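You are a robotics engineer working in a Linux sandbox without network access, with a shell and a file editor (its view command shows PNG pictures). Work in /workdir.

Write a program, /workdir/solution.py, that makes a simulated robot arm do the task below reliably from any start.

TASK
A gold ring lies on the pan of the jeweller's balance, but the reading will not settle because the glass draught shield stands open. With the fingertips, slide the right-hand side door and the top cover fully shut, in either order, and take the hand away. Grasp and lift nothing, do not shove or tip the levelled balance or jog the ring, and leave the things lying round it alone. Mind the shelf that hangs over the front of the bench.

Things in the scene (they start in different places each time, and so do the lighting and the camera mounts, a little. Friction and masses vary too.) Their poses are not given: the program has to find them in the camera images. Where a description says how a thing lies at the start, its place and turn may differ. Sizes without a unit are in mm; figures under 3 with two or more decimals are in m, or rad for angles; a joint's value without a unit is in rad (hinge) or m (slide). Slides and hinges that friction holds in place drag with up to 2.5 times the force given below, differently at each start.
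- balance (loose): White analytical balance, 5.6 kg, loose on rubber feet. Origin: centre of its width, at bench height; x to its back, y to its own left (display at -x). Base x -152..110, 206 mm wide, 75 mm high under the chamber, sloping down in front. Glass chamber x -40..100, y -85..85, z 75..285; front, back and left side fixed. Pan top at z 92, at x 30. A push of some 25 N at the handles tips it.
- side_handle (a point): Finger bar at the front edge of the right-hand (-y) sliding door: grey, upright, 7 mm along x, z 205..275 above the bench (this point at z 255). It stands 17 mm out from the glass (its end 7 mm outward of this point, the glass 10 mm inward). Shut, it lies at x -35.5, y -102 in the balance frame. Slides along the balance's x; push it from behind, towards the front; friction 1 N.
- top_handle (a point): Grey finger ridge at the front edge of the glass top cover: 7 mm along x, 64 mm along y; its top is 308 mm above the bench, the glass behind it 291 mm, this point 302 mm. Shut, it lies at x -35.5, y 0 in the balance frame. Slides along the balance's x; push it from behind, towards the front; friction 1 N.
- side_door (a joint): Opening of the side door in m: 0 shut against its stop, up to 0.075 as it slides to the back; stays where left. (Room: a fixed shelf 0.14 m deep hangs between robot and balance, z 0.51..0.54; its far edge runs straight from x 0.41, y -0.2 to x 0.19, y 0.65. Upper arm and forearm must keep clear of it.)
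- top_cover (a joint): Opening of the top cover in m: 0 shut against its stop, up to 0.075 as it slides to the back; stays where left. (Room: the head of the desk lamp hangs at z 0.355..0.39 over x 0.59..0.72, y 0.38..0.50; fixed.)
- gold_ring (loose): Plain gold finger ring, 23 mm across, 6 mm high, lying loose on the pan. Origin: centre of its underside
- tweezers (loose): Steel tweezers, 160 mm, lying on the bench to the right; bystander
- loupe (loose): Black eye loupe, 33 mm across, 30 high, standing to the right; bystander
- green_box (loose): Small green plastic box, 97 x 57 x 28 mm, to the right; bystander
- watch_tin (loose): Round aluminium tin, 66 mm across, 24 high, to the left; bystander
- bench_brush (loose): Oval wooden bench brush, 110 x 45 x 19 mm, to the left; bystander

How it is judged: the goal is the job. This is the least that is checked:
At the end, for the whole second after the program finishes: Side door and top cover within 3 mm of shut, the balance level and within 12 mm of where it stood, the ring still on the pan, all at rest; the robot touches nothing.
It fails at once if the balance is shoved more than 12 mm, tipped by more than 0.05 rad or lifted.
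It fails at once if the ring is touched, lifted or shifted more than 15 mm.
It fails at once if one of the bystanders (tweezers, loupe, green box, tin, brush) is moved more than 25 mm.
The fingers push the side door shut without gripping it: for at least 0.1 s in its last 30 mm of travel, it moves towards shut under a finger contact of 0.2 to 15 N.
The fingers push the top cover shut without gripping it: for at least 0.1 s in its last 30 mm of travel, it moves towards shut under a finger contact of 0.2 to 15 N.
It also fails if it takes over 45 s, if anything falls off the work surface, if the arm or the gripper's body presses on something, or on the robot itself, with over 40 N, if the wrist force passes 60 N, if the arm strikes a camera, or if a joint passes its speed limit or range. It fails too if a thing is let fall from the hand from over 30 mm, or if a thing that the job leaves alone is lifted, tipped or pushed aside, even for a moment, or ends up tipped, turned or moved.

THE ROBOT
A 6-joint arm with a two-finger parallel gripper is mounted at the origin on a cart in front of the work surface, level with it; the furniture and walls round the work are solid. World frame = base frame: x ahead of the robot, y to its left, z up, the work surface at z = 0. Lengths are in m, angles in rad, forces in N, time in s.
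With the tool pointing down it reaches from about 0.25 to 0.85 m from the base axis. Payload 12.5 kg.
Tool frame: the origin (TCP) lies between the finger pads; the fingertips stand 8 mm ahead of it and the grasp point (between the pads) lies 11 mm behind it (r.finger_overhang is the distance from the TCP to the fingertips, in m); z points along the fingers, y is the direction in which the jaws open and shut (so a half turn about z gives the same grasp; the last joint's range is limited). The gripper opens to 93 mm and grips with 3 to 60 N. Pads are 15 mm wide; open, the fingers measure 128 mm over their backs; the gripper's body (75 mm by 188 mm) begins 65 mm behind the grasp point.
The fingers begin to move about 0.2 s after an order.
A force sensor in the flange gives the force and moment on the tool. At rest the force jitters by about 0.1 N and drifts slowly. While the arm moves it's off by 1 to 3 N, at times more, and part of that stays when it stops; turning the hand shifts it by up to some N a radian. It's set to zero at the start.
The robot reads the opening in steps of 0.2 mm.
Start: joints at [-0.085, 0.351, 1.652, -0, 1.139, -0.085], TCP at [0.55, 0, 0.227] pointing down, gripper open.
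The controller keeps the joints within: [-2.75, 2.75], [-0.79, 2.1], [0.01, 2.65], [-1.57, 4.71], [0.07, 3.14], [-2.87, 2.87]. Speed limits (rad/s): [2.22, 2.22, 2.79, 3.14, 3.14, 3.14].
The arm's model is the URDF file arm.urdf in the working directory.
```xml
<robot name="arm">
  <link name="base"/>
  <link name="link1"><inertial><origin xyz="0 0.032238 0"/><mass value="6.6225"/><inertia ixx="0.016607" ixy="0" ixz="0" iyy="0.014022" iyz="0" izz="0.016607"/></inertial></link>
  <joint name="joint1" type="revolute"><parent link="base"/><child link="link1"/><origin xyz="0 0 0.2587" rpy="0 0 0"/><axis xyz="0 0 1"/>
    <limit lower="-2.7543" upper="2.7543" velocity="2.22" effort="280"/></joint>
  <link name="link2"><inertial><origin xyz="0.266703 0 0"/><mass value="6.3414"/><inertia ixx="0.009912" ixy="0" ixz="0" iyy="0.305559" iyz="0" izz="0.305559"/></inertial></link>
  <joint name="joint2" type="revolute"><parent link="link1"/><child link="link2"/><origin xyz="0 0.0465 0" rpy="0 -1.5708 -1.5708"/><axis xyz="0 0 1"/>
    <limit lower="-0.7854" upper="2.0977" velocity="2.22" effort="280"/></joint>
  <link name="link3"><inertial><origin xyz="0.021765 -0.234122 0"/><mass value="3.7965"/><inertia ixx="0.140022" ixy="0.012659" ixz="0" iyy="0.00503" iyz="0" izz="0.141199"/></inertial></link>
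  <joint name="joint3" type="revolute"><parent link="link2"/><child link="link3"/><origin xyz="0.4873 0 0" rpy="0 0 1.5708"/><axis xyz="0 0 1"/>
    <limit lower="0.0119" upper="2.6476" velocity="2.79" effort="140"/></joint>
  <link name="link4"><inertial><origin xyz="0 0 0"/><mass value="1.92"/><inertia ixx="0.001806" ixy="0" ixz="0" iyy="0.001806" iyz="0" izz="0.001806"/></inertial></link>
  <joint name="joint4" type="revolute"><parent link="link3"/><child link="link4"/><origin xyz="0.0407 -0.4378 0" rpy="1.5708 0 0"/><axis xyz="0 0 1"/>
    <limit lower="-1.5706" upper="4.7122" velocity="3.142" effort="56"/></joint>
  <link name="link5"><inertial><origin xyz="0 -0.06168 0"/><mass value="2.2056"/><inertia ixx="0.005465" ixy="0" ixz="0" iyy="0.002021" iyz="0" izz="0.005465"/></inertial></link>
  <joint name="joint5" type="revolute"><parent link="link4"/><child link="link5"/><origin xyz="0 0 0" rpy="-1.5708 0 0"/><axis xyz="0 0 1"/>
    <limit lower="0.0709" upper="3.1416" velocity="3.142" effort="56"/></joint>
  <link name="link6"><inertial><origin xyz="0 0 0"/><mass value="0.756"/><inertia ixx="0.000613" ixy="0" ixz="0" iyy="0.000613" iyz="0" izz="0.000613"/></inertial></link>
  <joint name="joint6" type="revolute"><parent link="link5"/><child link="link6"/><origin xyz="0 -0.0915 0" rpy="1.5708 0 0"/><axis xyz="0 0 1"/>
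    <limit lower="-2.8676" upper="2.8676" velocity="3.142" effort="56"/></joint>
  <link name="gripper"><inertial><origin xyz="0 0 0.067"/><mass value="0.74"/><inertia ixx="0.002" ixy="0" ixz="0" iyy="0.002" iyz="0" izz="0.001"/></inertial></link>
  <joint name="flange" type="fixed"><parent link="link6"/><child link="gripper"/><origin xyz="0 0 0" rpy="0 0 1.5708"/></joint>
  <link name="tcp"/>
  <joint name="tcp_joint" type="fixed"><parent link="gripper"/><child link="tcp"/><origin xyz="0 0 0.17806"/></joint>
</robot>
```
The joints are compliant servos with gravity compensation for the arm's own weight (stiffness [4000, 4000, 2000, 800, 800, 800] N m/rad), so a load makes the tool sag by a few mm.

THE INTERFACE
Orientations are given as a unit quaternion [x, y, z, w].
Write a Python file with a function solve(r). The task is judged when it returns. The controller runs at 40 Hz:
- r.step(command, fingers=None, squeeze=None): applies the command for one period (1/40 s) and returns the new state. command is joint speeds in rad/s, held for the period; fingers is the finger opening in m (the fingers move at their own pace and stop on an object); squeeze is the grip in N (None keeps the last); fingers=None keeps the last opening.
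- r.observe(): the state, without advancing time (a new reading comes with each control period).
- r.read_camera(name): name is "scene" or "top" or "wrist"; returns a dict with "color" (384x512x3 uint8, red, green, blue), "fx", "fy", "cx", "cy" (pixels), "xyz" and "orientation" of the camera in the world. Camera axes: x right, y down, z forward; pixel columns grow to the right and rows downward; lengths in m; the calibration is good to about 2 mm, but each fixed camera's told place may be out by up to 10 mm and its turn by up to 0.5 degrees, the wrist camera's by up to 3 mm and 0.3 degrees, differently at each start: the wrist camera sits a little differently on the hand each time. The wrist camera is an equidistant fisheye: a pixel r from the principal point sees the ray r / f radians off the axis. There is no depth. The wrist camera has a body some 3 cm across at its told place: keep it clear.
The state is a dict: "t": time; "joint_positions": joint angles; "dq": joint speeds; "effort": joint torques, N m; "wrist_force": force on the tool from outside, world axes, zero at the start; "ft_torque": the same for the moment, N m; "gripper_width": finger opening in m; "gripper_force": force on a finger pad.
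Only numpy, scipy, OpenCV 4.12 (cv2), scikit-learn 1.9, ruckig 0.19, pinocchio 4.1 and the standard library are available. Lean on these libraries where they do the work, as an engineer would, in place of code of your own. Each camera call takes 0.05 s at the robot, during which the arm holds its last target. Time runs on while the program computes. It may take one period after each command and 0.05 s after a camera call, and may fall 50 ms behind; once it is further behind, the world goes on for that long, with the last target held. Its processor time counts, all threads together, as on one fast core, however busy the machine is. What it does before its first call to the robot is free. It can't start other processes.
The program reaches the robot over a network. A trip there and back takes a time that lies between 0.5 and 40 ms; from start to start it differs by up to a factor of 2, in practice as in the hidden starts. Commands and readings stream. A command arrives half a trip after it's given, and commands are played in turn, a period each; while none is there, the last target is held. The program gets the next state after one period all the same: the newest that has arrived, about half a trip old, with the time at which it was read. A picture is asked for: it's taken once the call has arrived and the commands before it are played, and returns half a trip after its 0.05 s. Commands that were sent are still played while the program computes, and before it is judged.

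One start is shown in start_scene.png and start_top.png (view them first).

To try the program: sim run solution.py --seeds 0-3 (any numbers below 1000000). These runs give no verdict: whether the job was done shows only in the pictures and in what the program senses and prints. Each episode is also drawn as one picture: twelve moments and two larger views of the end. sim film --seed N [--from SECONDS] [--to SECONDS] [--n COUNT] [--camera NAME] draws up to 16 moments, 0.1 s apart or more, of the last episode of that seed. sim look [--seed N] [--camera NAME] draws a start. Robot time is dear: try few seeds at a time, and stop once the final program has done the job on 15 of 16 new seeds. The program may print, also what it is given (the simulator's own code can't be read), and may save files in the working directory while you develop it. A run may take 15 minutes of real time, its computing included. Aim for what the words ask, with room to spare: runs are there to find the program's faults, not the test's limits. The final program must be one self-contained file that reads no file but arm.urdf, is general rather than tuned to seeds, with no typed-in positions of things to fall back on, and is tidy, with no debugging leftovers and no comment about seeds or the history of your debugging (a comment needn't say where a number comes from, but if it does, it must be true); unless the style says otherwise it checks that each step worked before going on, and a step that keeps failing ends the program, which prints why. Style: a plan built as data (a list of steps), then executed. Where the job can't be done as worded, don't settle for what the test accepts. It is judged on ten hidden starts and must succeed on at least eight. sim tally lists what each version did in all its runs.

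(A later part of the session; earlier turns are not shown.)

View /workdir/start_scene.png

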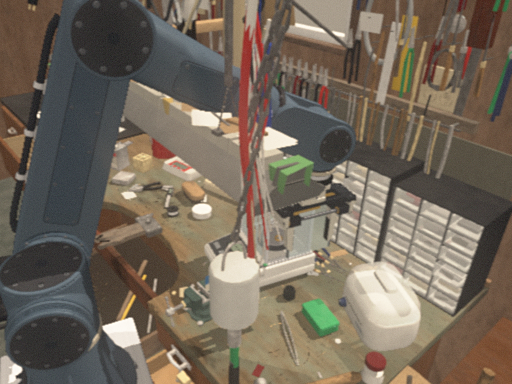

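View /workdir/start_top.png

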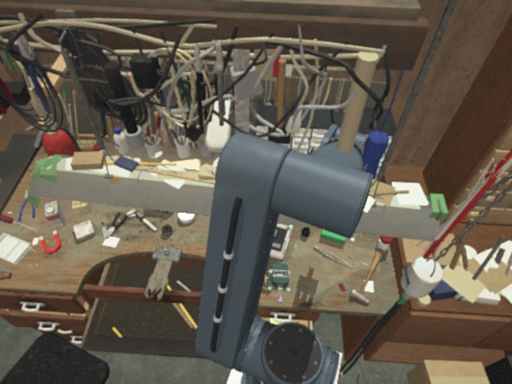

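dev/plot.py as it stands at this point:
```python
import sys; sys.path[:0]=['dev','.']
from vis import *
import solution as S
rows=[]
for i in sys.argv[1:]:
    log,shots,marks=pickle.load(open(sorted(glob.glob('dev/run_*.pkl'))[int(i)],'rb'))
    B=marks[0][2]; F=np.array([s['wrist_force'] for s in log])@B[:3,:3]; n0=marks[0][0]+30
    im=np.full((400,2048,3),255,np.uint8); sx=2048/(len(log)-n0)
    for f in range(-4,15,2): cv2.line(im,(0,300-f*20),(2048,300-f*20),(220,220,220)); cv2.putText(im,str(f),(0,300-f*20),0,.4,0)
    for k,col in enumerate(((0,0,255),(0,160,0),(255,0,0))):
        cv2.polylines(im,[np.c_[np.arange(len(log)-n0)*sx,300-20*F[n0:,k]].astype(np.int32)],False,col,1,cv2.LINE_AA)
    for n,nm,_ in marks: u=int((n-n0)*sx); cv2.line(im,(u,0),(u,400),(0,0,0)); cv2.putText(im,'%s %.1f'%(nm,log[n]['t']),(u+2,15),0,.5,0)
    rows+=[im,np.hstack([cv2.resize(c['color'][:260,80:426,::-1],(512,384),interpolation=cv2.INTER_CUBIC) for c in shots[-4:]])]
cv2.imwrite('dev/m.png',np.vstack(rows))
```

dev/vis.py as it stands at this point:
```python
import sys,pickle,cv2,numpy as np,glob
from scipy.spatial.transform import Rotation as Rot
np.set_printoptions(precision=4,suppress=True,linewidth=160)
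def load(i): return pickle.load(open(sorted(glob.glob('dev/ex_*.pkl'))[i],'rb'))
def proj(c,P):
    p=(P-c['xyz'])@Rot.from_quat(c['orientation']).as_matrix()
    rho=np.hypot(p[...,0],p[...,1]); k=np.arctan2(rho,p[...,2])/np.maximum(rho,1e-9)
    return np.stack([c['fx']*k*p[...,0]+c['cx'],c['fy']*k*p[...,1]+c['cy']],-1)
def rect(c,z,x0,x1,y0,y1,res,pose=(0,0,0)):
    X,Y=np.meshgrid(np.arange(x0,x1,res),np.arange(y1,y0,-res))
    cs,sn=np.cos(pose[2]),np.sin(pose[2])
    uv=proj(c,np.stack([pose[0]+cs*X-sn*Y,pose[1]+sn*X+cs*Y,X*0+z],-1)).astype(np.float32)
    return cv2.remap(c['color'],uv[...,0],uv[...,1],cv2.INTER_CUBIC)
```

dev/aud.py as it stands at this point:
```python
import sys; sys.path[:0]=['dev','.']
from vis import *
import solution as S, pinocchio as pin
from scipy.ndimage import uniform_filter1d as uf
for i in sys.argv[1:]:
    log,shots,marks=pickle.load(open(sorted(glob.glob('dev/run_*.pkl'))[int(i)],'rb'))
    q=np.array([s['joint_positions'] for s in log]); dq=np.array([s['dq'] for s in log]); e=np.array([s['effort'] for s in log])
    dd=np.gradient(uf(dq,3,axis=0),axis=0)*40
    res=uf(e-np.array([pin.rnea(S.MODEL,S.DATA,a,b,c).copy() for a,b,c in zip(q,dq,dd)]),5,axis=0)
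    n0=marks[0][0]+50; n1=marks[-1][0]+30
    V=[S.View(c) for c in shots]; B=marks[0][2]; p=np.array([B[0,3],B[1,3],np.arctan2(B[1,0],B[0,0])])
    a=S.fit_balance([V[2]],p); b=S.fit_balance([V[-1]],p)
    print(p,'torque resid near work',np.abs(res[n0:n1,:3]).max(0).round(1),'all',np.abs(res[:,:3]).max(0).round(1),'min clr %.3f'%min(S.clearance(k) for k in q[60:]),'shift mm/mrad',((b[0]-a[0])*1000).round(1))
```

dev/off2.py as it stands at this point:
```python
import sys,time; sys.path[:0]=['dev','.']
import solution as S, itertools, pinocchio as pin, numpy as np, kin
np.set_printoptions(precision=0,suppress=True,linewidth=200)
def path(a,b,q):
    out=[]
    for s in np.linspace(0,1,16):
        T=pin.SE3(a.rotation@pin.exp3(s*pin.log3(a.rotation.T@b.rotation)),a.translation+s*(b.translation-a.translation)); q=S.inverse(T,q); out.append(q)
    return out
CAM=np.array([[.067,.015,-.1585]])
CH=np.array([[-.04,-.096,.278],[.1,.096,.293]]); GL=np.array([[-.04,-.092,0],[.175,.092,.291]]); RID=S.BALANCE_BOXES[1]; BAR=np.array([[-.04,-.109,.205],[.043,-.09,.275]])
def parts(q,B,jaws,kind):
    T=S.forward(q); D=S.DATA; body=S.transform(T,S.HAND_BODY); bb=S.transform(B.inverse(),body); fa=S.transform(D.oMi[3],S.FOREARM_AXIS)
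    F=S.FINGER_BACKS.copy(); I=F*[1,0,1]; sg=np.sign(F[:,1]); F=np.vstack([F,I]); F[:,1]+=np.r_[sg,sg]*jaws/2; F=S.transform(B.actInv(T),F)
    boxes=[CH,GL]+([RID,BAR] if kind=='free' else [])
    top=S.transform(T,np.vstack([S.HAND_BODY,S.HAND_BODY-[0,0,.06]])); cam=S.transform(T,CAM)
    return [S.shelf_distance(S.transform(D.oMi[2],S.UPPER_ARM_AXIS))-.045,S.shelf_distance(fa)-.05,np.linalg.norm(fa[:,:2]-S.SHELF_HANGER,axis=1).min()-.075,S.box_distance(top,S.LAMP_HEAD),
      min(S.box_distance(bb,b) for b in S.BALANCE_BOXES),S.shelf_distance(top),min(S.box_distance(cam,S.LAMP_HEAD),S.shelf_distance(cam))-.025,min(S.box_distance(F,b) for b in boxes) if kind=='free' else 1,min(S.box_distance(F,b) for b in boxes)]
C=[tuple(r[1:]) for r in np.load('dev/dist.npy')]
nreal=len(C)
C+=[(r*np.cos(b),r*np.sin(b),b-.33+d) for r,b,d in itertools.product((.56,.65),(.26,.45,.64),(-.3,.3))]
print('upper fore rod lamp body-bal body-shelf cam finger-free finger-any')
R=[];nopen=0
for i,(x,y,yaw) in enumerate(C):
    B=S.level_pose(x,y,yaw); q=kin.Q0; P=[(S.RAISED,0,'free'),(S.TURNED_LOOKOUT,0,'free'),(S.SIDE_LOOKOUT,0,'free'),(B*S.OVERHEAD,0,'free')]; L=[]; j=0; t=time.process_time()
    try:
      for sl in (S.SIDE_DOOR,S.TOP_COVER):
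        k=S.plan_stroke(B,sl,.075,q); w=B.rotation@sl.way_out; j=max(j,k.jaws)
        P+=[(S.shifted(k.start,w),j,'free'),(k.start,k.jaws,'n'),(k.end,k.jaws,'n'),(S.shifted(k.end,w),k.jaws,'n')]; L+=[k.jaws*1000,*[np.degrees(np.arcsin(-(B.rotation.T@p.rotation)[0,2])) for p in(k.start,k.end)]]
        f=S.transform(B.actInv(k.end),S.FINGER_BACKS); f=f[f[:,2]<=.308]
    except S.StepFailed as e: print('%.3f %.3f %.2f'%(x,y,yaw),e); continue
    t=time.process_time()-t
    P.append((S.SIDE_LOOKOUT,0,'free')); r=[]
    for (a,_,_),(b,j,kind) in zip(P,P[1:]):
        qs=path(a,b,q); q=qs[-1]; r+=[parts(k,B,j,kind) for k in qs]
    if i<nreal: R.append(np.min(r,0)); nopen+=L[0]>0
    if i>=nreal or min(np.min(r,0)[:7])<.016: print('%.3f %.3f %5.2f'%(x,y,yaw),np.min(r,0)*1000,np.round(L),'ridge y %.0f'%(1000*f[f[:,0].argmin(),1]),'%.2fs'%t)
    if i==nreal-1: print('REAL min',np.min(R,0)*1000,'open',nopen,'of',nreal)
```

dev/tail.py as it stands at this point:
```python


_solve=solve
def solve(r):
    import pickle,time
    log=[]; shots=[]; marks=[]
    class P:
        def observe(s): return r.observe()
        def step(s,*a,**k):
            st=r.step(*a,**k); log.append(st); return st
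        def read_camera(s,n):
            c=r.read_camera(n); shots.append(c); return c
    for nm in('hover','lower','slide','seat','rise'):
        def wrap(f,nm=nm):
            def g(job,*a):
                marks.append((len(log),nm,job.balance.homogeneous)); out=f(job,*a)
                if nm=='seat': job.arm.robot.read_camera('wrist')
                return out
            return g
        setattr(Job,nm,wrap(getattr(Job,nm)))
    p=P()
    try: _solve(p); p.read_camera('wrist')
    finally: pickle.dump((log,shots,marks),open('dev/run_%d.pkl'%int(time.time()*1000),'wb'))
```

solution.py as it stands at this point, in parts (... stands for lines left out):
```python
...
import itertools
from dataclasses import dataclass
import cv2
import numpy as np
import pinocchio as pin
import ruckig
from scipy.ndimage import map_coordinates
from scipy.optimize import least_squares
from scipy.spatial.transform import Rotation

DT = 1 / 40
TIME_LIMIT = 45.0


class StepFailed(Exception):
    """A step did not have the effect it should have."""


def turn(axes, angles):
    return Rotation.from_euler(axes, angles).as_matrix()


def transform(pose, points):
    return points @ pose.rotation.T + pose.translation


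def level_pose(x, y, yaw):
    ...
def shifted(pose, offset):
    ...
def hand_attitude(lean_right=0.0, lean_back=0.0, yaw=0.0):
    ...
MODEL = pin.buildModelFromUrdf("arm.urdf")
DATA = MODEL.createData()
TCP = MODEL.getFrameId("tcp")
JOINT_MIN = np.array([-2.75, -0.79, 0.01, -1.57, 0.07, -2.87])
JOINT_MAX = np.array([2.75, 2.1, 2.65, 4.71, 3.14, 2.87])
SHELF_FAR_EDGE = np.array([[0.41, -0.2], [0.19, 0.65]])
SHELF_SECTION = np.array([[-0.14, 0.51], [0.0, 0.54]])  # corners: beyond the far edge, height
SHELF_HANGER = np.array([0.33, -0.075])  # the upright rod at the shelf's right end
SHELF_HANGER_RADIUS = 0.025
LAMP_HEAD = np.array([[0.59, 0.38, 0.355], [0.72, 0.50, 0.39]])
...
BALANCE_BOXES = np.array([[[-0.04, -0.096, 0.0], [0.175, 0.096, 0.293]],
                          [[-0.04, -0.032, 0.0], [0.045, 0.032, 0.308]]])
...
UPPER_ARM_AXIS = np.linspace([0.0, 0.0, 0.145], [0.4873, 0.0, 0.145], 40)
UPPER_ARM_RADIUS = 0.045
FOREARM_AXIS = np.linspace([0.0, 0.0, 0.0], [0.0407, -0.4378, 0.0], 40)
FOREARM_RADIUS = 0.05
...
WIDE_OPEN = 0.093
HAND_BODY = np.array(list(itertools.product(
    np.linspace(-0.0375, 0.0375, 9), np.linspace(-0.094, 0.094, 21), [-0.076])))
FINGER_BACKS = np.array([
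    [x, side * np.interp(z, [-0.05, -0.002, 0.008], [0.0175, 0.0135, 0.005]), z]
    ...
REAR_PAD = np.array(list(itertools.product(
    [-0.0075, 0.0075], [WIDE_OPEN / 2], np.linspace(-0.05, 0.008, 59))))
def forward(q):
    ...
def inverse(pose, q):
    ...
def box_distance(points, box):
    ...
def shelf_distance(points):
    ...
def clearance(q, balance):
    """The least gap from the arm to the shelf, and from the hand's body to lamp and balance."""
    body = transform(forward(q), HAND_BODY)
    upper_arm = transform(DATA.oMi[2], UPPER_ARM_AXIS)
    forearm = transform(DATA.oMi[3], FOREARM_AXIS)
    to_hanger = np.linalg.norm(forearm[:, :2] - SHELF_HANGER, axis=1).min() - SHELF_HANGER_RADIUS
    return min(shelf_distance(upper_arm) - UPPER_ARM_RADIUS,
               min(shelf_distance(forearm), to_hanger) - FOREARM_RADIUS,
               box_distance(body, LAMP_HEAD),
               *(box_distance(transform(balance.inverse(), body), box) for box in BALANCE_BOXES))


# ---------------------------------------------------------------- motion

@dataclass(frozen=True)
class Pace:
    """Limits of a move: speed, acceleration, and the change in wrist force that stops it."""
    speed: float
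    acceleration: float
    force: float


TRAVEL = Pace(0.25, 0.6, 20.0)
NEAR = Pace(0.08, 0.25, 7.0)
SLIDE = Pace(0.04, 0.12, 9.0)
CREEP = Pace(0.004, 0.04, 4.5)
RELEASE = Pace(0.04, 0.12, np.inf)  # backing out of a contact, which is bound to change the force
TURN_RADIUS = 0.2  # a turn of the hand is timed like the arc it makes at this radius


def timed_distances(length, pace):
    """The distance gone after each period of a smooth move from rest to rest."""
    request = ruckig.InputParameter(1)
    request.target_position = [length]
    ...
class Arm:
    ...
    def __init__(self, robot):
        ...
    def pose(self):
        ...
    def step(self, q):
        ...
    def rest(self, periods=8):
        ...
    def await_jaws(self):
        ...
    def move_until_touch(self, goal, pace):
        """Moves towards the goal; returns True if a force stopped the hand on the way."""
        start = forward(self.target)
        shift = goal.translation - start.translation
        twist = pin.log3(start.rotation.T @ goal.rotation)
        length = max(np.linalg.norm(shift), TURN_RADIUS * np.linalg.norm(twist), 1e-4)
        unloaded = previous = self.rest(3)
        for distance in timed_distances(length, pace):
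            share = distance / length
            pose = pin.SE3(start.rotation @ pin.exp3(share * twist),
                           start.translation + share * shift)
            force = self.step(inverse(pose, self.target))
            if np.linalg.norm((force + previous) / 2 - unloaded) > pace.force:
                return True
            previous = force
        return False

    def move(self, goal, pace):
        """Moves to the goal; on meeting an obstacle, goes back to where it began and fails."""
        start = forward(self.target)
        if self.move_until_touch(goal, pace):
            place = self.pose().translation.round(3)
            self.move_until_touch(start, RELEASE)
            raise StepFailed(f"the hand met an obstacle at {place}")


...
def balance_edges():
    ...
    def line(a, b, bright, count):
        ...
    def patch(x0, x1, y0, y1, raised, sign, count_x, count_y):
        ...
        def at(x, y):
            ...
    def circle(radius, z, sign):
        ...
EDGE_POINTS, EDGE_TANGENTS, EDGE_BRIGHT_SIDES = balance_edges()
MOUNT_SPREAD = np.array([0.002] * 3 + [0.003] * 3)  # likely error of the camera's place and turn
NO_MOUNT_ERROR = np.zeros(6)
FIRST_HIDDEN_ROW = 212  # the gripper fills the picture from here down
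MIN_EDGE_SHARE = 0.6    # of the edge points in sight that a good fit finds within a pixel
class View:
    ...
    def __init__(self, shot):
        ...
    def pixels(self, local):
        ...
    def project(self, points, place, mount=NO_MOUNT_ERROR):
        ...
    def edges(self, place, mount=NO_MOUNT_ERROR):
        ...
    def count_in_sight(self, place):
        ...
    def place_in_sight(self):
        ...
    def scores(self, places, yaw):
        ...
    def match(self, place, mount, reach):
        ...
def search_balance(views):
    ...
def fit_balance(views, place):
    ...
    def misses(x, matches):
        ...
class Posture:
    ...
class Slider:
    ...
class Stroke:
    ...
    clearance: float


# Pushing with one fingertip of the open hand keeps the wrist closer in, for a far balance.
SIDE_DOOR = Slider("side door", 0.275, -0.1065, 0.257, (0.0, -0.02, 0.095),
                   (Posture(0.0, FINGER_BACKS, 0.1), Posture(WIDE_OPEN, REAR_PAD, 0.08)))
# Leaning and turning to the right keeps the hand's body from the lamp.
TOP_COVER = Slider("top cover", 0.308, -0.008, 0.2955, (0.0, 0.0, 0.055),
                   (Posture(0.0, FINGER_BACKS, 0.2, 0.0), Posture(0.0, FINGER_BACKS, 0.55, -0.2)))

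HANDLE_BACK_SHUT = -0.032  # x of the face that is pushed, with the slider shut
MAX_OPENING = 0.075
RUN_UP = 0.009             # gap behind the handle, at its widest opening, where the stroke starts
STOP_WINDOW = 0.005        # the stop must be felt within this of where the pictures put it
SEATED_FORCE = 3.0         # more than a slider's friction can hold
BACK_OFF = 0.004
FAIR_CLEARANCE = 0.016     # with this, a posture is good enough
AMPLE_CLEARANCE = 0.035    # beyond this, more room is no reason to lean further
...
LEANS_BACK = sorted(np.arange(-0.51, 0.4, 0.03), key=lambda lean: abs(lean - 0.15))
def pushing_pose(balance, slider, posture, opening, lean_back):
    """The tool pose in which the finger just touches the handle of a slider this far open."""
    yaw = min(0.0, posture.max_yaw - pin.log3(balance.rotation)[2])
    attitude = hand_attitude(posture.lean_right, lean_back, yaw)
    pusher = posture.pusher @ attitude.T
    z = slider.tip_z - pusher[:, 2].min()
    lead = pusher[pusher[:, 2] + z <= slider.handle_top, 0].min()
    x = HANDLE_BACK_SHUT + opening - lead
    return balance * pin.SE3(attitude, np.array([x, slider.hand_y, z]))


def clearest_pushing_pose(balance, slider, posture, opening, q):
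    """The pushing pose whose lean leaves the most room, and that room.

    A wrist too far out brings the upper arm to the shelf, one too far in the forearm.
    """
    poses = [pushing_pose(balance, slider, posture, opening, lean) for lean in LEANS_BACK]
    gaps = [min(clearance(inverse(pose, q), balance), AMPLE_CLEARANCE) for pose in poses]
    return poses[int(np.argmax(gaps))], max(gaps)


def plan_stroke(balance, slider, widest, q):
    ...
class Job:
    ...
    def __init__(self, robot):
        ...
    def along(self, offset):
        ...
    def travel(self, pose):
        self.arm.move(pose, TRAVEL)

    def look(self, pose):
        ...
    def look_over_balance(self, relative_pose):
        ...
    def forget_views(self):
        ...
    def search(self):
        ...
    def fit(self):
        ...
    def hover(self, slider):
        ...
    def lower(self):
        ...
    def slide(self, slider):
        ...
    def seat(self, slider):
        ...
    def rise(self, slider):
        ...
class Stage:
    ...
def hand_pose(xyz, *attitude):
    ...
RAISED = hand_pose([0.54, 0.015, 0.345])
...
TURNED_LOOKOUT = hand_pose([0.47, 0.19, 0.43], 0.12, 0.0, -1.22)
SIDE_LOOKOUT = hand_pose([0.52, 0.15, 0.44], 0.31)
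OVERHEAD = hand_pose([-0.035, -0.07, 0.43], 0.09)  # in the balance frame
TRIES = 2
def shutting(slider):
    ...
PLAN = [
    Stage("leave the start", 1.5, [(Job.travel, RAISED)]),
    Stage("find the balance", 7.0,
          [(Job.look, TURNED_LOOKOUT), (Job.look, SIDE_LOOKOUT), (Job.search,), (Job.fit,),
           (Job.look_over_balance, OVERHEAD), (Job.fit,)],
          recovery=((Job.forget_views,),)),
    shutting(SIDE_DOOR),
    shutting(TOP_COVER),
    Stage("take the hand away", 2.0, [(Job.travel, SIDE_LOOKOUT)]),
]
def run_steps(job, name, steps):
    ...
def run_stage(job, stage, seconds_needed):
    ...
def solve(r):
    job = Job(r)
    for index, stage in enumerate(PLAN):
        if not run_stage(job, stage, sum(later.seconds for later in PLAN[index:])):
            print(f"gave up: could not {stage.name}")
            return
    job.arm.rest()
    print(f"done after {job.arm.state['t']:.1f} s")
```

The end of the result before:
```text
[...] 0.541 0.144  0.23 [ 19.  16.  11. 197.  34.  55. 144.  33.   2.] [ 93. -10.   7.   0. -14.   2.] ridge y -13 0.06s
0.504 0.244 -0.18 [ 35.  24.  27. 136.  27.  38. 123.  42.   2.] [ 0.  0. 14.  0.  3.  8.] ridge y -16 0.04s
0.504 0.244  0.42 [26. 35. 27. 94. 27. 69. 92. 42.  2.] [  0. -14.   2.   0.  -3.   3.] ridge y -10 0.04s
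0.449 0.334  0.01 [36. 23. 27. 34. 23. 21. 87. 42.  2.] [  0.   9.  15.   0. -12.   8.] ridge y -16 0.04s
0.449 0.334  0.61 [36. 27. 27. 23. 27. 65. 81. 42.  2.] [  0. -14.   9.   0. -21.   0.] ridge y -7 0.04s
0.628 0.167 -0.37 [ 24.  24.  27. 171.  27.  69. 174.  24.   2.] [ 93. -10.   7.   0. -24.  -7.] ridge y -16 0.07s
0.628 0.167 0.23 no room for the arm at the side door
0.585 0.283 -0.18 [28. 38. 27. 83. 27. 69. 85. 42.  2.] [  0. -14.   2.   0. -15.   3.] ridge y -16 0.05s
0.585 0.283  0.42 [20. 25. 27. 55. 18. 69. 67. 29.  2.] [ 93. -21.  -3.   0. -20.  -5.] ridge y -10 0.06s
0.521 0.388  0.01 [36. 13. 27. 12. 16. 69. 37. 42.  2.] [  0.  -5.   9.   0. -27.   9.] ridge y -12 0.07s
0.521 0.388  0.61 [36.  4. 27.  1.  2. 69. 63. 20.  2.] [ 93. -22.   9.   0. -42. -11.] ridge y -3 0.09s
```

```bash
cd /workdir; cat solution.py dev/tail.py > dev/logged.py; rm dev/run_*.pkl; sim run dev/logged.py --seeds 236,221,240,220; python3 dev/plot.py 0 1 2 3; sed -i "s/S.clearance(k)/S.clearance(k,S.level_pose(*p))/; /a=S.fit_balance/d; s/'shift mm.*/'keypad shift',np.round(cv2.phaseCorrelate(*[rect(shots[k],.058,-.16,-.105,-.02,.11,.0005,p).mean(2) for k in(1,-1)])[0],1)*.5)/" dev/aud.py; python3 dev/aud.py 0 1 2 3
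```

View /workdir/dev/m.png

```text
seed 236: ran (28.85 s, 0.94 s of it while the program computed)
  peaks (forces smoothed over 0.04 s; joint_speed as a share of its limit): {'wrist_N': 6.44, 'joint_speed': 0.52}
  printed:
    balance at x 0.5915, y 0.1678, yaw 0.191 (92% of its edges found in 2 views)
    balance at x 0.5915, y 0.1678, yaw 0.190 (93% of its edges found in 3 views)
    side door: jaws at 93 mm, 13 mm of room
    side door shut: 3.4 N at +0.1 mm from the expected stop
    top cover: jaws at 0 mm, 29 mm of room
    top cover shut: 5.8 N at +0.9 mm from the expected stop
    done after 27.5 s
seed 221: ran (29.02 s, 0.88 s of it while the program computed)
  peaks (forces smoothed over 0.04 s; joint_speed as a share of its limit): {'wrist_N': 48.35, 'joint_speed': 0.52}
  printed:
    balance at x 0.5327, y 0.3610, yaw 0.538 (90% of its edges found in 2 views)
    balance at x 0.5328, y 0.3609, yaw 0.537 (89% of its edges found in 3 views)
    side door: jaws at 0 mm, 17 mm of room
    side door shut: 4.2 N at +0.7 mm from the expected stop
    top cover: jaws at 0 mm, 5 mm of room
    shut the top cover: the hand met an obstacle at [0.597 0.381 0.362]
    top cover: jaws at 0 mm, 5 mm of room
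    shut the top cover: the hand met an obstacle at [0.597 0.381 0.362]
    gave up: could not shut the top cover
seed 240: ran (27.83 s, 1.02 s of it while the program computed)
  peaks (forces smoothed over 0.04 s; joint_speed as a share of its limit): {'wrist_N': 6.88, 'joint_speed': 0.52}
  printed:
    balance at x 0.5640, y 0.1665, yaw -0.038 (85% of its edges found in 2 views)
    balance at x 0.5640, y 0.1668, yaw -0.037 (86% of its edges found in 3 views)
    side door: jaws at 0 mm, 17 mm of room
    side door shut: 5.6 N at +1.2 mm from the expected stop
    top cover: jaws at 0 mm, 35 mm of room
    top cover shut: 4.9 N at +1.1 mm from the expected stop
    done after 26.5 s
seed 220: ran (29.14 s, 1.08 s of it while the program computed)
  peaks (forces smoothed over 0.04 s; joint_speed as a share of its limit): {'wrist_N': 5.79, 'joint_speed': 0.52}
  printed:
    balance at x 0.5616, y 0.2458, yaw 0.453 (94% of its edges found in 2 views)
    balance at x 0.5616, y 0.2458, yaw 0.453 (91% of its edges found in 3 views)
    side door: jaws at 93 mm, 21 mm of room
    side door shut: 3.6 N at +0.1 mm from the expected stop
    top cover: jaws at 0 mm, 35 mm of room
    top cover shut: 5.1 N at +0.8 mm from the expected stop
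    done after 27.8 s
seed 220 drawn, picture: /workdir/pics/film_20_220.png
seed 221 drawn, picture: /workdir/pics/film_20_221.png
seed 236 drawn, picture: /workdir/pics/film_20_236.png
seed 240 drawn, picture: /workdir/pics/film_20_240.png
4 run
Traceback (most recent call last):
  File "/workdir/dev/plot.py", line 7, in <module>
    B=marks[0][2]; F=np.array([s['wrist_force'] for s in log])@B[:3,:3]; n0=marks[0][0]+30
      ~~~~~^^^
IndexError: list index out of range
Traceback (most recent call last):
  File "/workdir/dev/aud.py", line 10, in <module>
    n0=marks[0][0]+50; n1=marks[-1][0]+30
       ~~~~~^^^
IndexError: list index out of range
```

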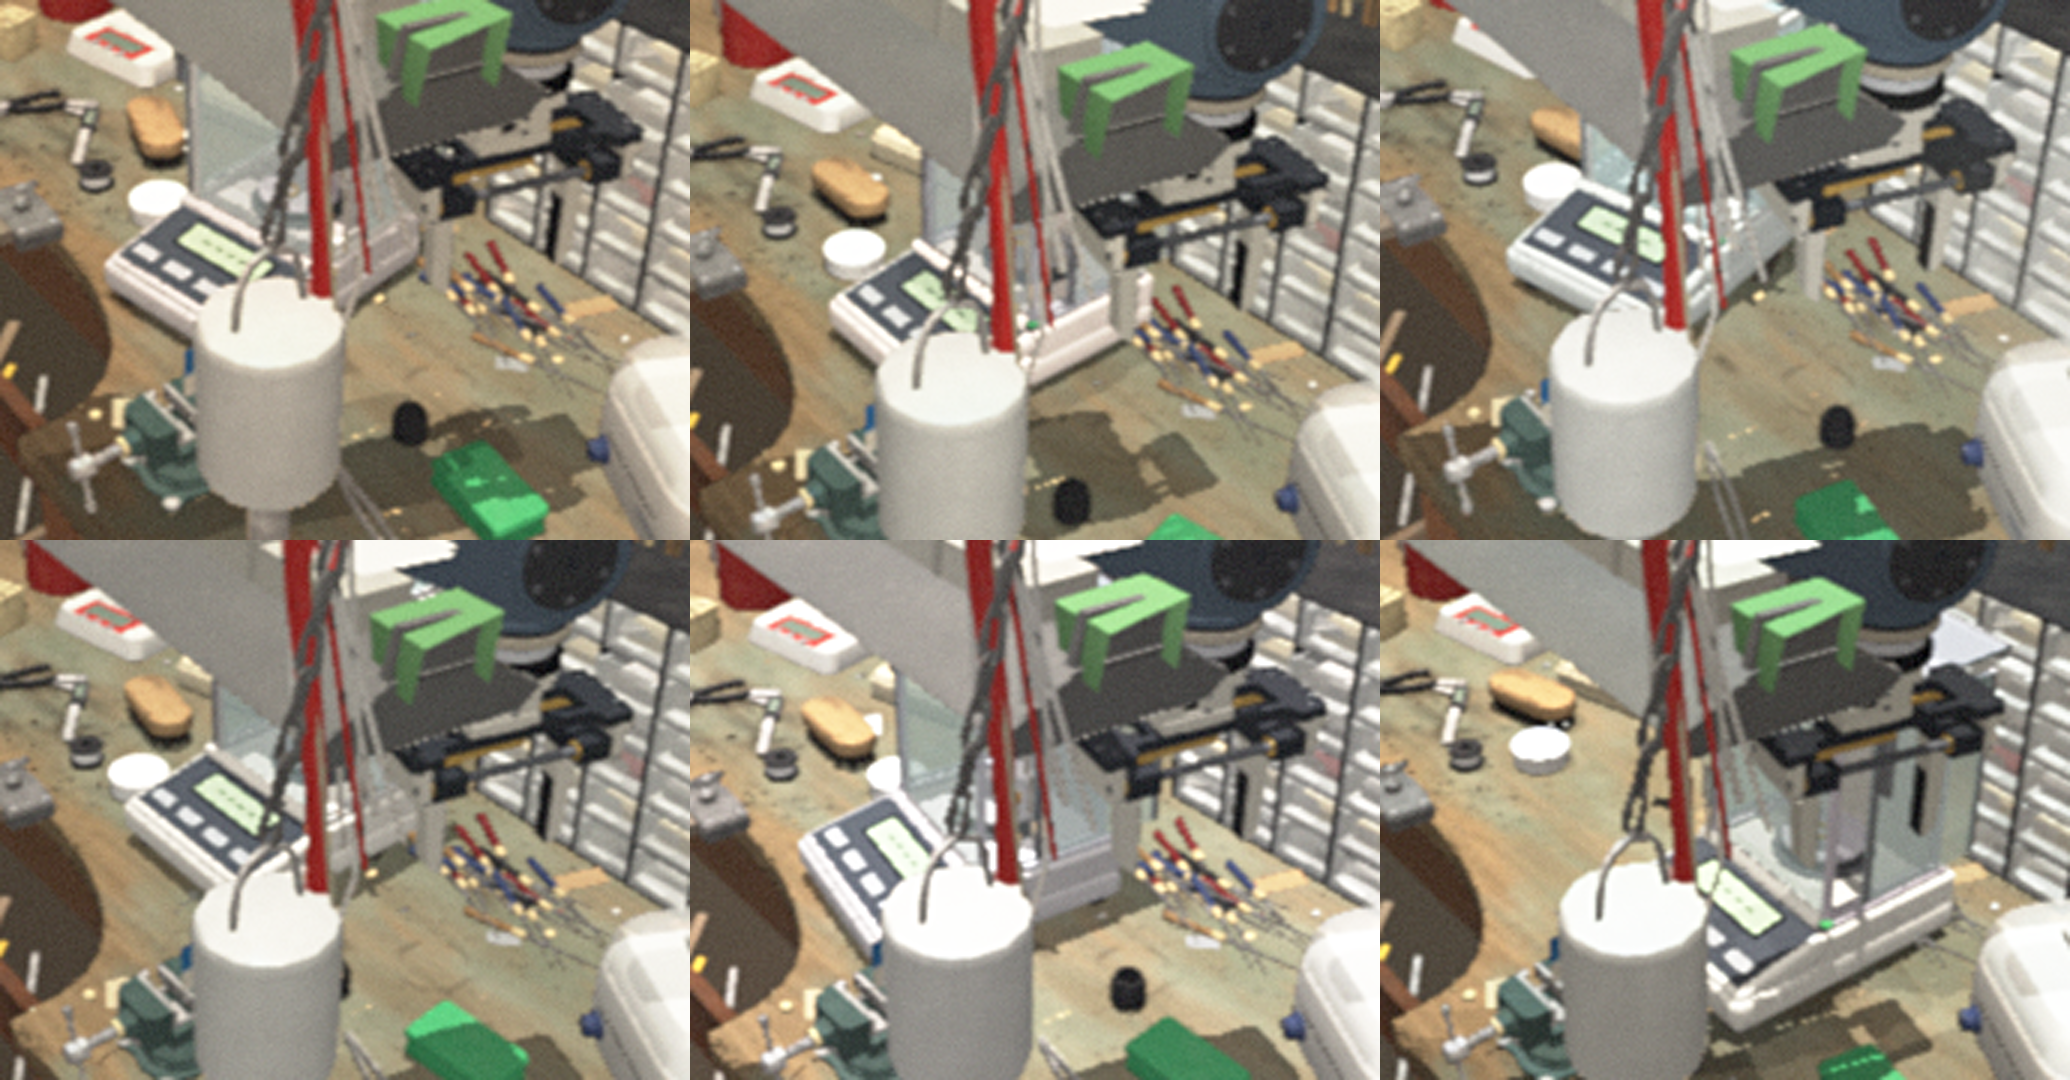

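```bash
cd /workdir; python3 - <<'E'
import sys; sys.path[:0]=['dev','.']
from vis import *
rows=[]
for f in sorted(glob.glob('dev/run_*.pkl')):
    log,shots,_=pickle.load(open(f,'rb')); F=np.array([s['wrist_force'] for s in log])
    im=np.full((360,2048,3),255,np.uint8); sx=2048/len(log)
    for k in range(-6,11,2): cv2.line(im,(0,220-k*20),(2048,220-k*20),(220,220,220)); cv2.putText(im,str(k),(0,220-k*20),0,.4,0)
    for k,col in enumerate(((0,0,255),(0,160,0),(255,0,0))): cv2.polylines(im,[np.c_[np.arange(len(log))*sx,220-20*F[:,k]].astype(np.int32)],False,col,1,cv2.LINE_AA)
    rows+=[im,np.hstack([c['color'][:220,:,::-1] for c in shots[-4:]])]
cv2.imwrite('dev/m.png',np.vstack(rows))
E
```

View /workdir/dev/m.png

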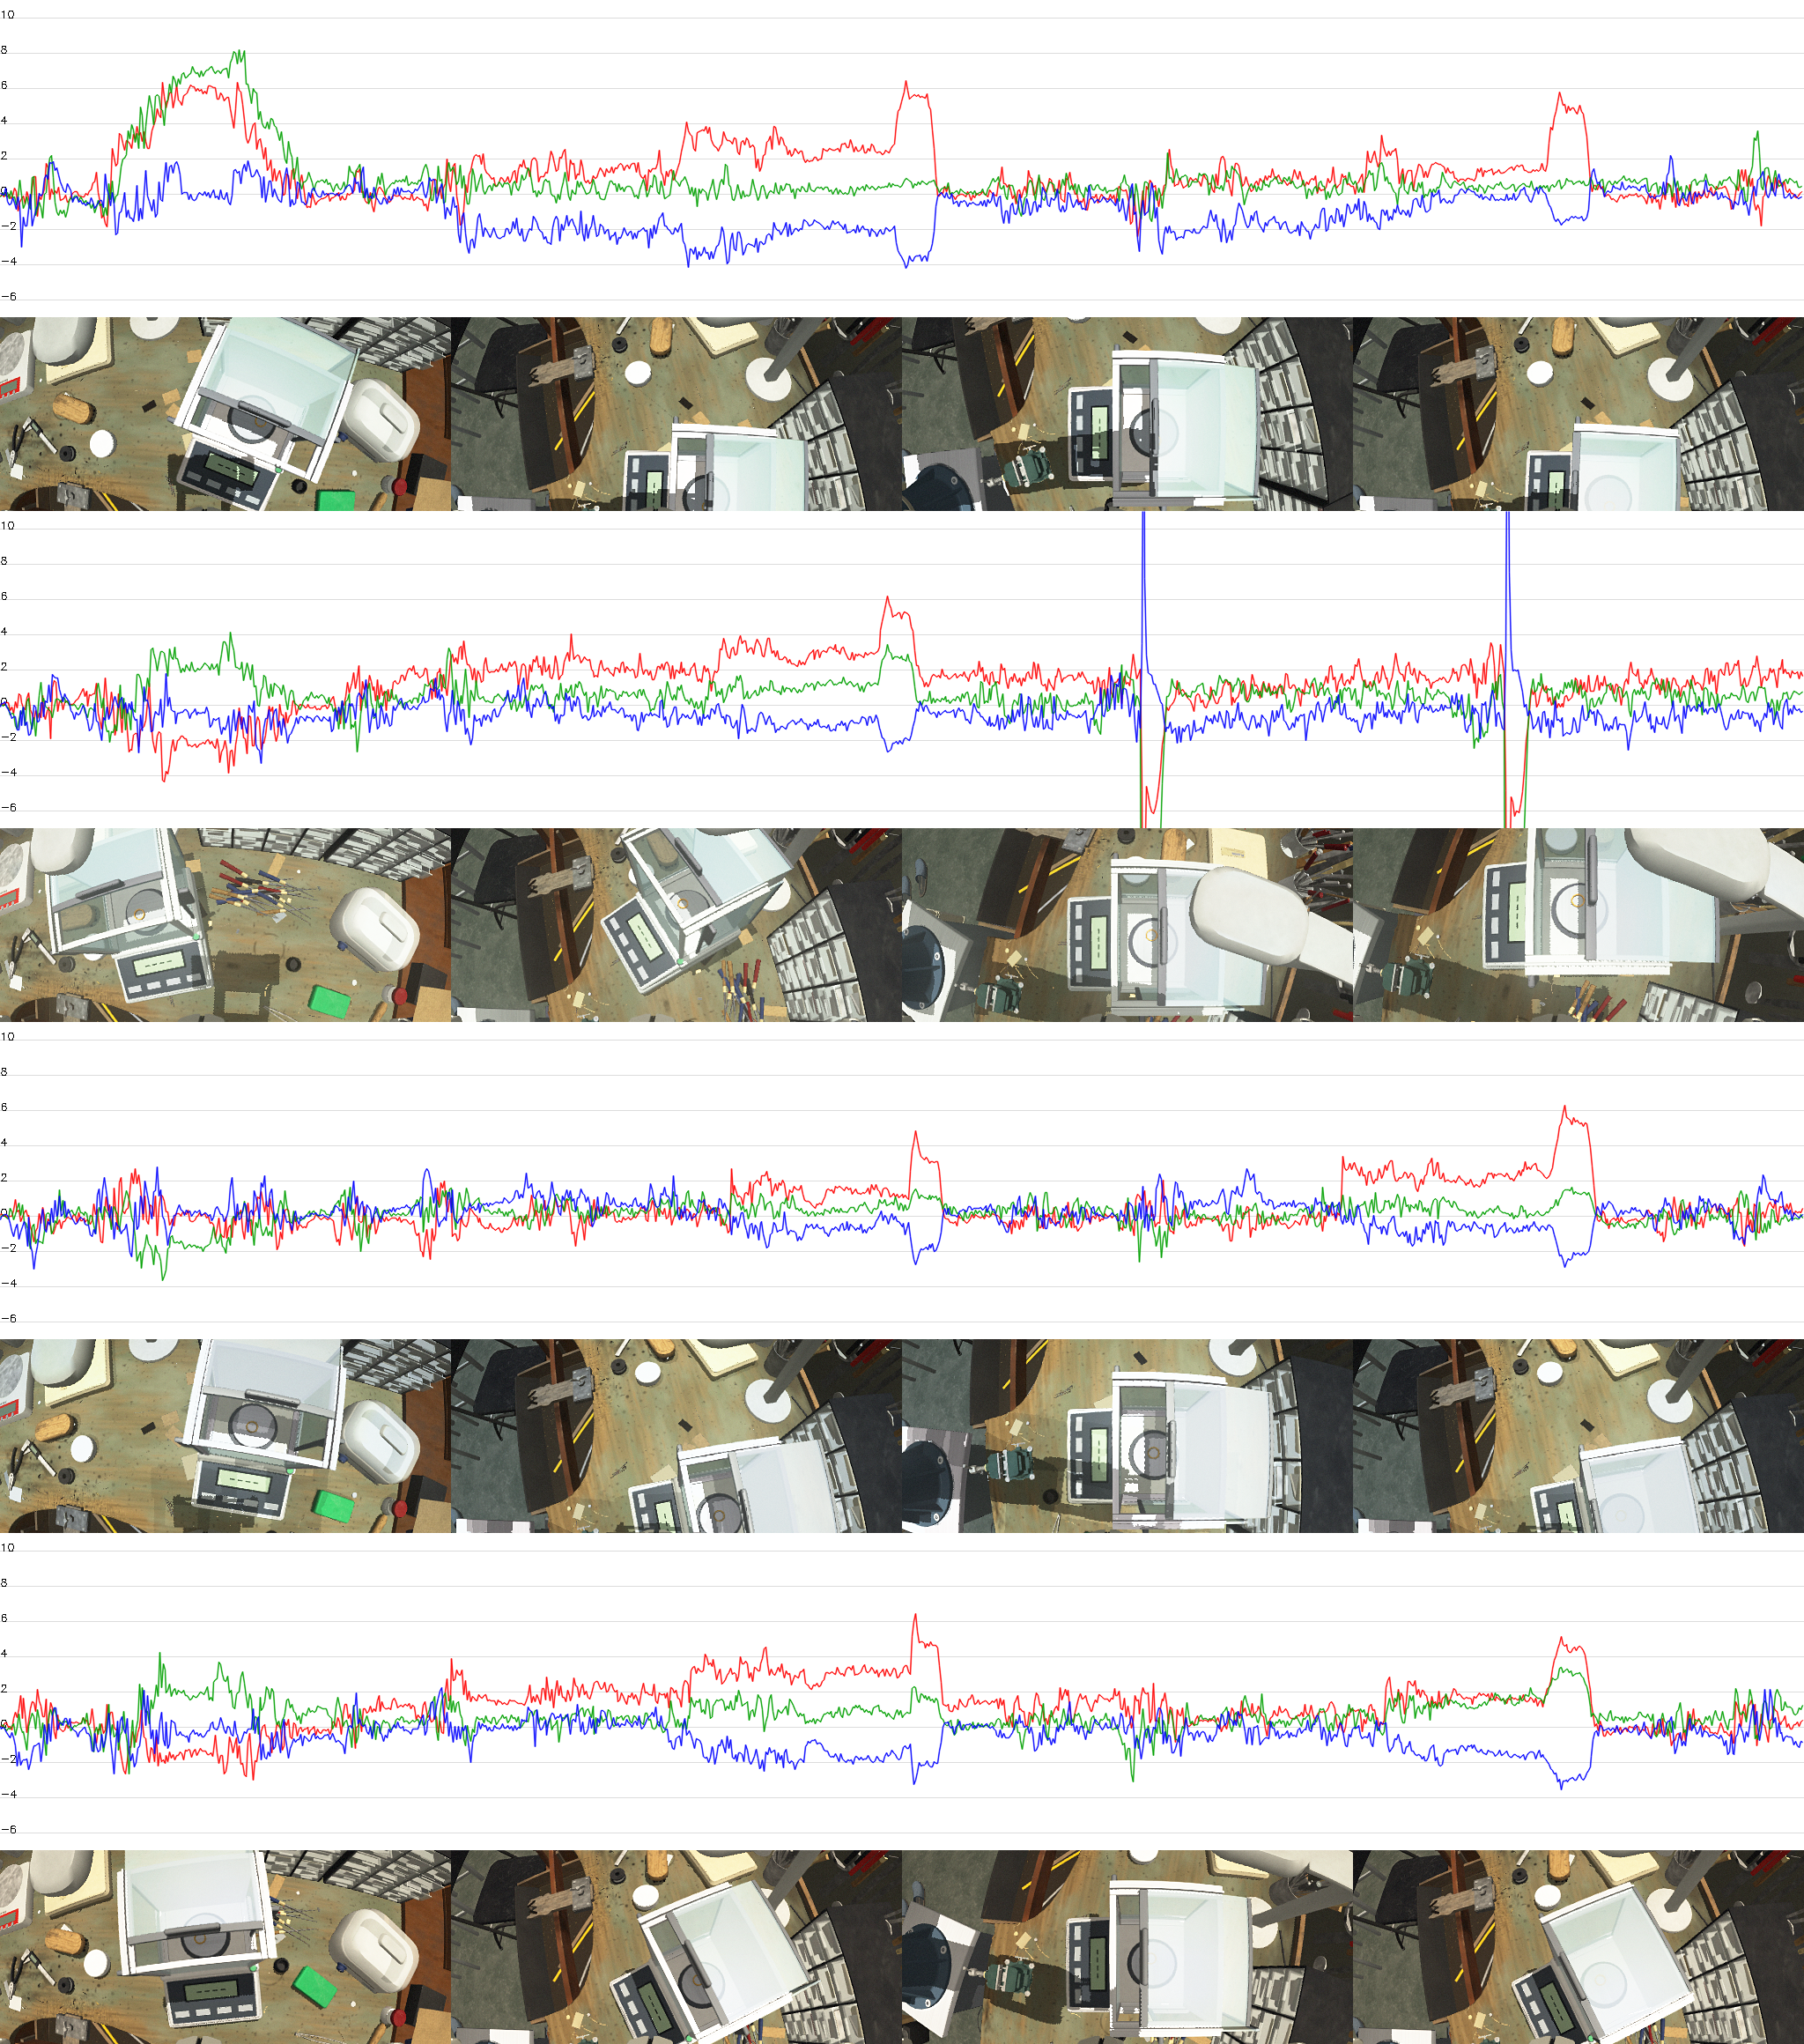

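```bash
cd /workdir; python3 - <<'E'
s=open('/workdir/solution.py').read()
def rep(a,b):
    global s
    assert s.count(a)==1,a
    s=s.replace(a,b)
def between(a,b,new):
    global s
    i=s.index(a); j=s.index(b,i); s=s[:i]+new+s[j:]
rep('''    """A step did not have the effect it should have."""
''','''    """A step did not have the effect it should have."""


class Blocked(Exception):
    """The hand met something in what should be free air; the move must not be repeated."""
''')
rep('''from the hand's body to lamp and balance."""
    body = transform(forward(q), HAND_BODY)
''','''from the hand to the lamp and the balance."""
    tool = forward(q)
    body = transform(tool, HAND_BODY)
''')
rep('''               box_distance(body, LAMP_HEAD),
''','''               box_distance(np.vstack([body, transform(tool, FINGER_BACKS)]), LAMP_HEAD),
''')
between('''    """Limits of a move''','TURN_RADIUS','''    """Limits of a move: speed, acceleration, and the changes in wrist force that stop it."""
    speed: float
    acceleration: float
    force: float                # in any direction
    resistance: float = np.inf  # against the motion


TRAVEL = Pace(0.25, 0.6, 20.0)
NEAR = Pace(0.08, 0.25, 7.0)
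SLIDE = Pace(0.04, 0.12, 9.0)
CREEP = Pace(0.004, 0.04, 9.0, 4.2)
RELEASE = Pace(0.04, 0.12, np.inf)  # backing out of a contact, which is bound to change the force
''')
rep('''            if np.linalg.norm((force + previous) / 2 - unloaded) > pace.force:
''','''            load = (force + previous) / 2 - unloaded
            if np.linalg.norm(load) > pace.force or -load @ shift / length > pace.resistance:
''')
rep('''    def move(self, goal, pace):''','''    def move(self, goal, pace, failure=StepFailed):''')
rep('raise StepFailed(f"the hand met','raise failure(f"the hand met')
rep("self.arm.move(pose, TRAVEL)","self.arm.move(pose, TRAVEL, Blocked)")
between('''    poses = [pushing_pose''','''    return poses[int''','''    way_out = balance.rotation @ slider.way_out
    poses = [pushing_pose(balance, slider, posture, opening, lean) for lean in LEANS_BACK]
    gaps = [min(clearance(inverse(pose, q), balance),
                clearance(inverse(shifted(pose, way_out), q), balance), AMPLE_CLEARANCE)
            for pose in poses]
''')
rep("whose lean leaves the most room, and that room.","whose lean leaves the most room, on the way out too, and that room.")
between("TOP_COVER = ","HANDLE_BACK_SHUT",'''TOP_COVER = Slider("top cover", 0.308, -0.014, 0.2955, (0.0, -0.04, 0.045),
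                   (Posture(0.0, FINGER_BACKS, 0.2, 0.0), Posture(0.0, FINGER_BACKS, 0.5, -0.2),
                    Posture(0.0, FINGER_BACKS, 0.8, -0.2)))

''')
rep('''        if not run_stage(job, stage, sum(later.seconds for later in PLAN[index:])):
''','''        try:
            worked = run_stage(job, stage, sum(later.seconds for later in PLAN[index:]))
        except Blocked as obstacle:
            print(f"{stage.name}: {obstacle}")
            worked = False
        if not worked:
''')
open('/workdir/solution.py','w').write(s)
E
cat > dev/att3.py <<'E'
import sys; sys.path[:0]=['dev','.']
import solution as S, itertools, numpy as np, kin
for x,y,yaw in[(.533,.361,.537),(.521,.388,.61),(.55,.35,.3),(.51,.38,.2)]:
    B=S.level_pose(x,y,yaw); print(x,y,yaw)
    for lr in(.2,.35,.5,.65,.8):
        print('  ',lr,[ '%.1f: %2.0f %2.0f'%(my,*[1000*S.clearest_pushing_pose(B,S.TOP_COVER,S.Posture(0,S.FINGER_BACKS,lr,my),o,kin.Q0)[1] for o in(.084,0)]) for my in(.2,0,-.2,-.4,-.6,-.8)])
E
python3 dev/att3.py
```

```text
0.533 0.361 0.537
   0.2 ['0.2:  0 26', '0.0:  0 27', '-0.2:  0 32', '-0.4:  0 35', '-0.6:  0 35', '-0.8:  0 35']
   0.35 ['0.2:  3 28', '0.0:  3 33', '-0.2:  2 35', '-0.4:  2 35', '-0.6:  2 35', '-0.8:  4 35']
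   0.5 ['0.2:  6 32', '0.0:  6 35', '-0.2:  5 35', '-0.4:  4 35', '-0.6:  8 28', '-0.8:  9 18']
   0.65 ['0.2: 13 32', '0.0: 12 32', '-0.2: 11 29', '-0.4: 12 21', '-0.6: 16  8', '-0.8: 16 -6']
   0.8 ['0.2:  8 20', '0.0: 13 19', '-0.2: 18 15', '-0.4: 19  1', '-0.6: 15 -17', '-0.8:  3 -33']
0.521 0.388 0.61
   0.2 ['0.2:  0 24', '0.0:  0 24', '-0.2:  0 24', '-0.4:  0 27', '-0.6:  0 35', '-0.8:  0 35']
   0.35 ['0.2:  0 23', '0.0:  0 23', '-0.2:  0 24', '-0.4:  0 35', '-0.6:  0 35', '-0.8:  0 35']
   0.5 ['0.2:  0 22', '0.0:  0 22', '-0.2:  0 33', '-0.4:  0 35', '-0.6:  0 26', '-0.8:  0 16']
   0.65 ['0.2:  0 20', '0.0:  0 29', '-0.2:  0 29', '-0.4:  0 19', '-0.6:  0  6', '-0.8:  0 -7']
   0.8 ['0.2:  0 21', '0.0:  0 21', '-0.2:  0 14', '-0.4:  0 -2', '-0.6:  0 -19', '-0.8:  0 -34']
0.55 0.35 0.3
   0.2 ['0.2:  5 28', '0.0:  2 31', '-0.2:  0 35', '-0.4:  0 35', '-0.6:  0 35', '-0.8:  2 35']
   0.35 ['0.2: 17 34', '0.0: 14 35', '-0.2:  9 35', '-0.4:  6 35', '-0.6:  9 35', '-0.8: 11 35']
   0.5 ['0.2: 27 35', '0.0: 27 35', '-0.2: 20 35', '-0.4: 15 35', '-0.6: 15 31', '-0.8: 20 22']
   0.65 ['0.2: 17 33', '0.0: 26 33', '-0.2: 29 31', '-0.4: 26 24', '-0.6: 24 12', '-0.8: 26 -1']
   0.8 ['0.2:  0 20', '0.0: 14 21', '-0.2: 19 17', '-0.4: 24  5', '-0.6: 19 -11', '-0.8:  8 -28']
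0.51 0.38 0.2
   0.2 ['0.2:  9 29', '0.0:  9 27', '-0.2:  8 27', '-0.4:  8 32', '-0.6:  6 35', '-0.8:  5 35']
   0.35 ['0.2: 12 27', '0.0: 12 25', '-0.2: 11 28', '-0.4: 11 35', '-0.6: 11 35', '-0.8: 11 31']
   0.5 ['0.2: 14 24', '0.0: 15 24', '-0.2: 13 35', '-0.4: 12 31', '-0.6: 13 21', '-0.8: 16 10']
   0.65 ['0.2: 17 20', '0.0: 18 31', '-0.2: 19 25', '-0.4: 22 13', '-0.6: 25 -1', '-0.8: 18 -16']
   0.8 ['0.2: 15 24', '0.0: 24 18', '-0.2: 24  7', '-0.4: 20 -9', '-0.6:  9 -27', '-0.8: -5 -44']
```

```bash
cd /workdir; sed -i 's/Posture(0.0, FINGER_BACKS, 0.5, -0.2)/Posture(0.0, FINGER_BACKS, 0.5, 0.0)/; s/Posture(0.0, FINGER_BACKS, 0.8, -0.2)/Posture(0.0, FINGER_BACKS, 0.75, -0.15)/' solution.py
python3 - <<'E'
s=open('/workdir/dev/off2.py').read()
s=s.replace("S.box_distance(top,S.LAMP_HEAD)","S.box_distance(np.vstack([top,S.transform(B,F)]),S.LAMP_HEAD)")
s=s.replace("nreal=len(C)","nreal=len(C)\nC+=[(.533,.361,.537),(.55,.35,.3),(.51,.38,.2),(.565,.32,.054),(.532,.316,.25),(.55,.33,.5)]")
open('/workdir/dev/off2.py','w').write(s)
E
OMP_NUM_THREADS=1 python3 dev/off2.py
cat > dev/tail.py <<'E'


_solve=solve
def solve(r):
    import pickle,time
    log=[]; shots=[]
    class P:
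        def observe(s): return r.observe()
        def step(s,*a,**k):
            st=r.step(*a,**k); log.append(st); return st
        def read_camera(s,n):
            c=r.read_camera(n); shots.append(c); return c
    p=P()
    try: _solve(p); p.read_camera('wrist')
    finally: pickle.dump((log,shots),open('dev/run_%d.pkl'%int(time.time()*1000),'wb'))
E
```

```text
upper fore rod lamp body-bal body-shelf cam finger-free finger-any
0.592 0.165  0.20 [ 11.  13.  21. 193.  20.  69. 171.  18.   2.] [ 93. -19.   0.   0. -24.  -9.] ridge y -19 0.09s
REAL min [11. 13. 21. 75. 17. 54. 80. 18.  2.] open 13 of 43
0.533 0.361  0.54 [18. 21. 27. 17. 17. 69. 38. 39.  2.] [  0. -19.  -5.   0. -28. -16.] ridge y -10 0.12s
0.550 0.350  0.30 [23. 41. 27. 27. 20. 69. 57. 41.  2.] [  0. -17.  -2.   0. -17.  -2.] ridge y -18 0.09s
0.510 0.380  0.20 [27. 17. 27. 24. 24. 69. 36. 39.  2.] [  0.  -9.   9.   0. -11.   2.] ridge y -15 0.12s
0.565 0.320  0.05 [24. 41. 27. 49. 27. 69. 66. 38.  2.] [  0. -14.   2.   0. -12.   6.] ridge y -21 0.06s
0.532 0.316  0.25 [29. 40. 27. 39. 27. 69. 64. 38.  2.] [  0. -14.   3.   0.  -8.   5.] ridge y -18 0.06s
0.550 0.330  0.50 [30. 34. 27. 32. 28. 69. 74. 23.  2.] [ 93. -14.   5.   0. -23. -11.] ridge y -15 0.11s
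0.541 0.144 -0.37 [ 35.  15.  16. 197.  30.  14. 141.  33.   2.] [93.  2. 19.  0. -7.  8.] ridge y -22 0.09s
0.541 0.144  0.23 [ 13.  24.  14. 197.  39.  64. 154.  23.   2.] [ 93.  -7.  10.   0. -17.  -1.] ridge y -19 0.08s
0.504 0.244 -0.18 [ 35.  24.  27. 142.  27.  38. 128.  38.   2.] [ 0.  0. 14.  0.  3.  8.] ridge y -22 0.06s
0.504 0.244  0.42 [ 26.  35.  27. 100.  27.  69.  96.  39.   2.] [  0. -14.   2.   0.  -6.   3.] ridge y -16 0.06s
0.449 0.334  0.01 [36. 23. 27. 37. 23. 21. 66. 38.  2.] [ 0.  9. 15.  0.  8.  8.] ridge y -22 0.06s
0.449 0.334  0.61 [36. 24. 27. 25. 27. 65. 81. 39.  2.] [  0. -14.   9.   0. -22.   0.] ridge y -13 0.06s
0.628 0.167 -0.37 [ 24.  24.  27. 177.  28.  69. 179.  21.   2.] [ 93. -10.   7.   0. -24.  -7.] ridge y -22 0.09s
0.628 0.167 0.23 no room for the arm at the side door
0.585 0.283 -0.18 [28. 38. 27. 89. 27. 69. 89. 38.  2.] [  0. -14.   2.   0. -15.   5.] ridge y -22 0.06s
0.585 0.283  0.42 [20. 25. 27. 60. 18. 69. 68. 19.  2.] [ 93. -21.  -3.   0. -22.  -6.] ridge y -16 0.09s
0.521 0.388  0.01 [28. 18. 27. 28. 19. 69. 37. 39.  2.] [ 0. -5.  9.  0. -6.  6.] ridge y -19 0.12s
0.521 0.388 0.61 no room for the arm at the top cover
```

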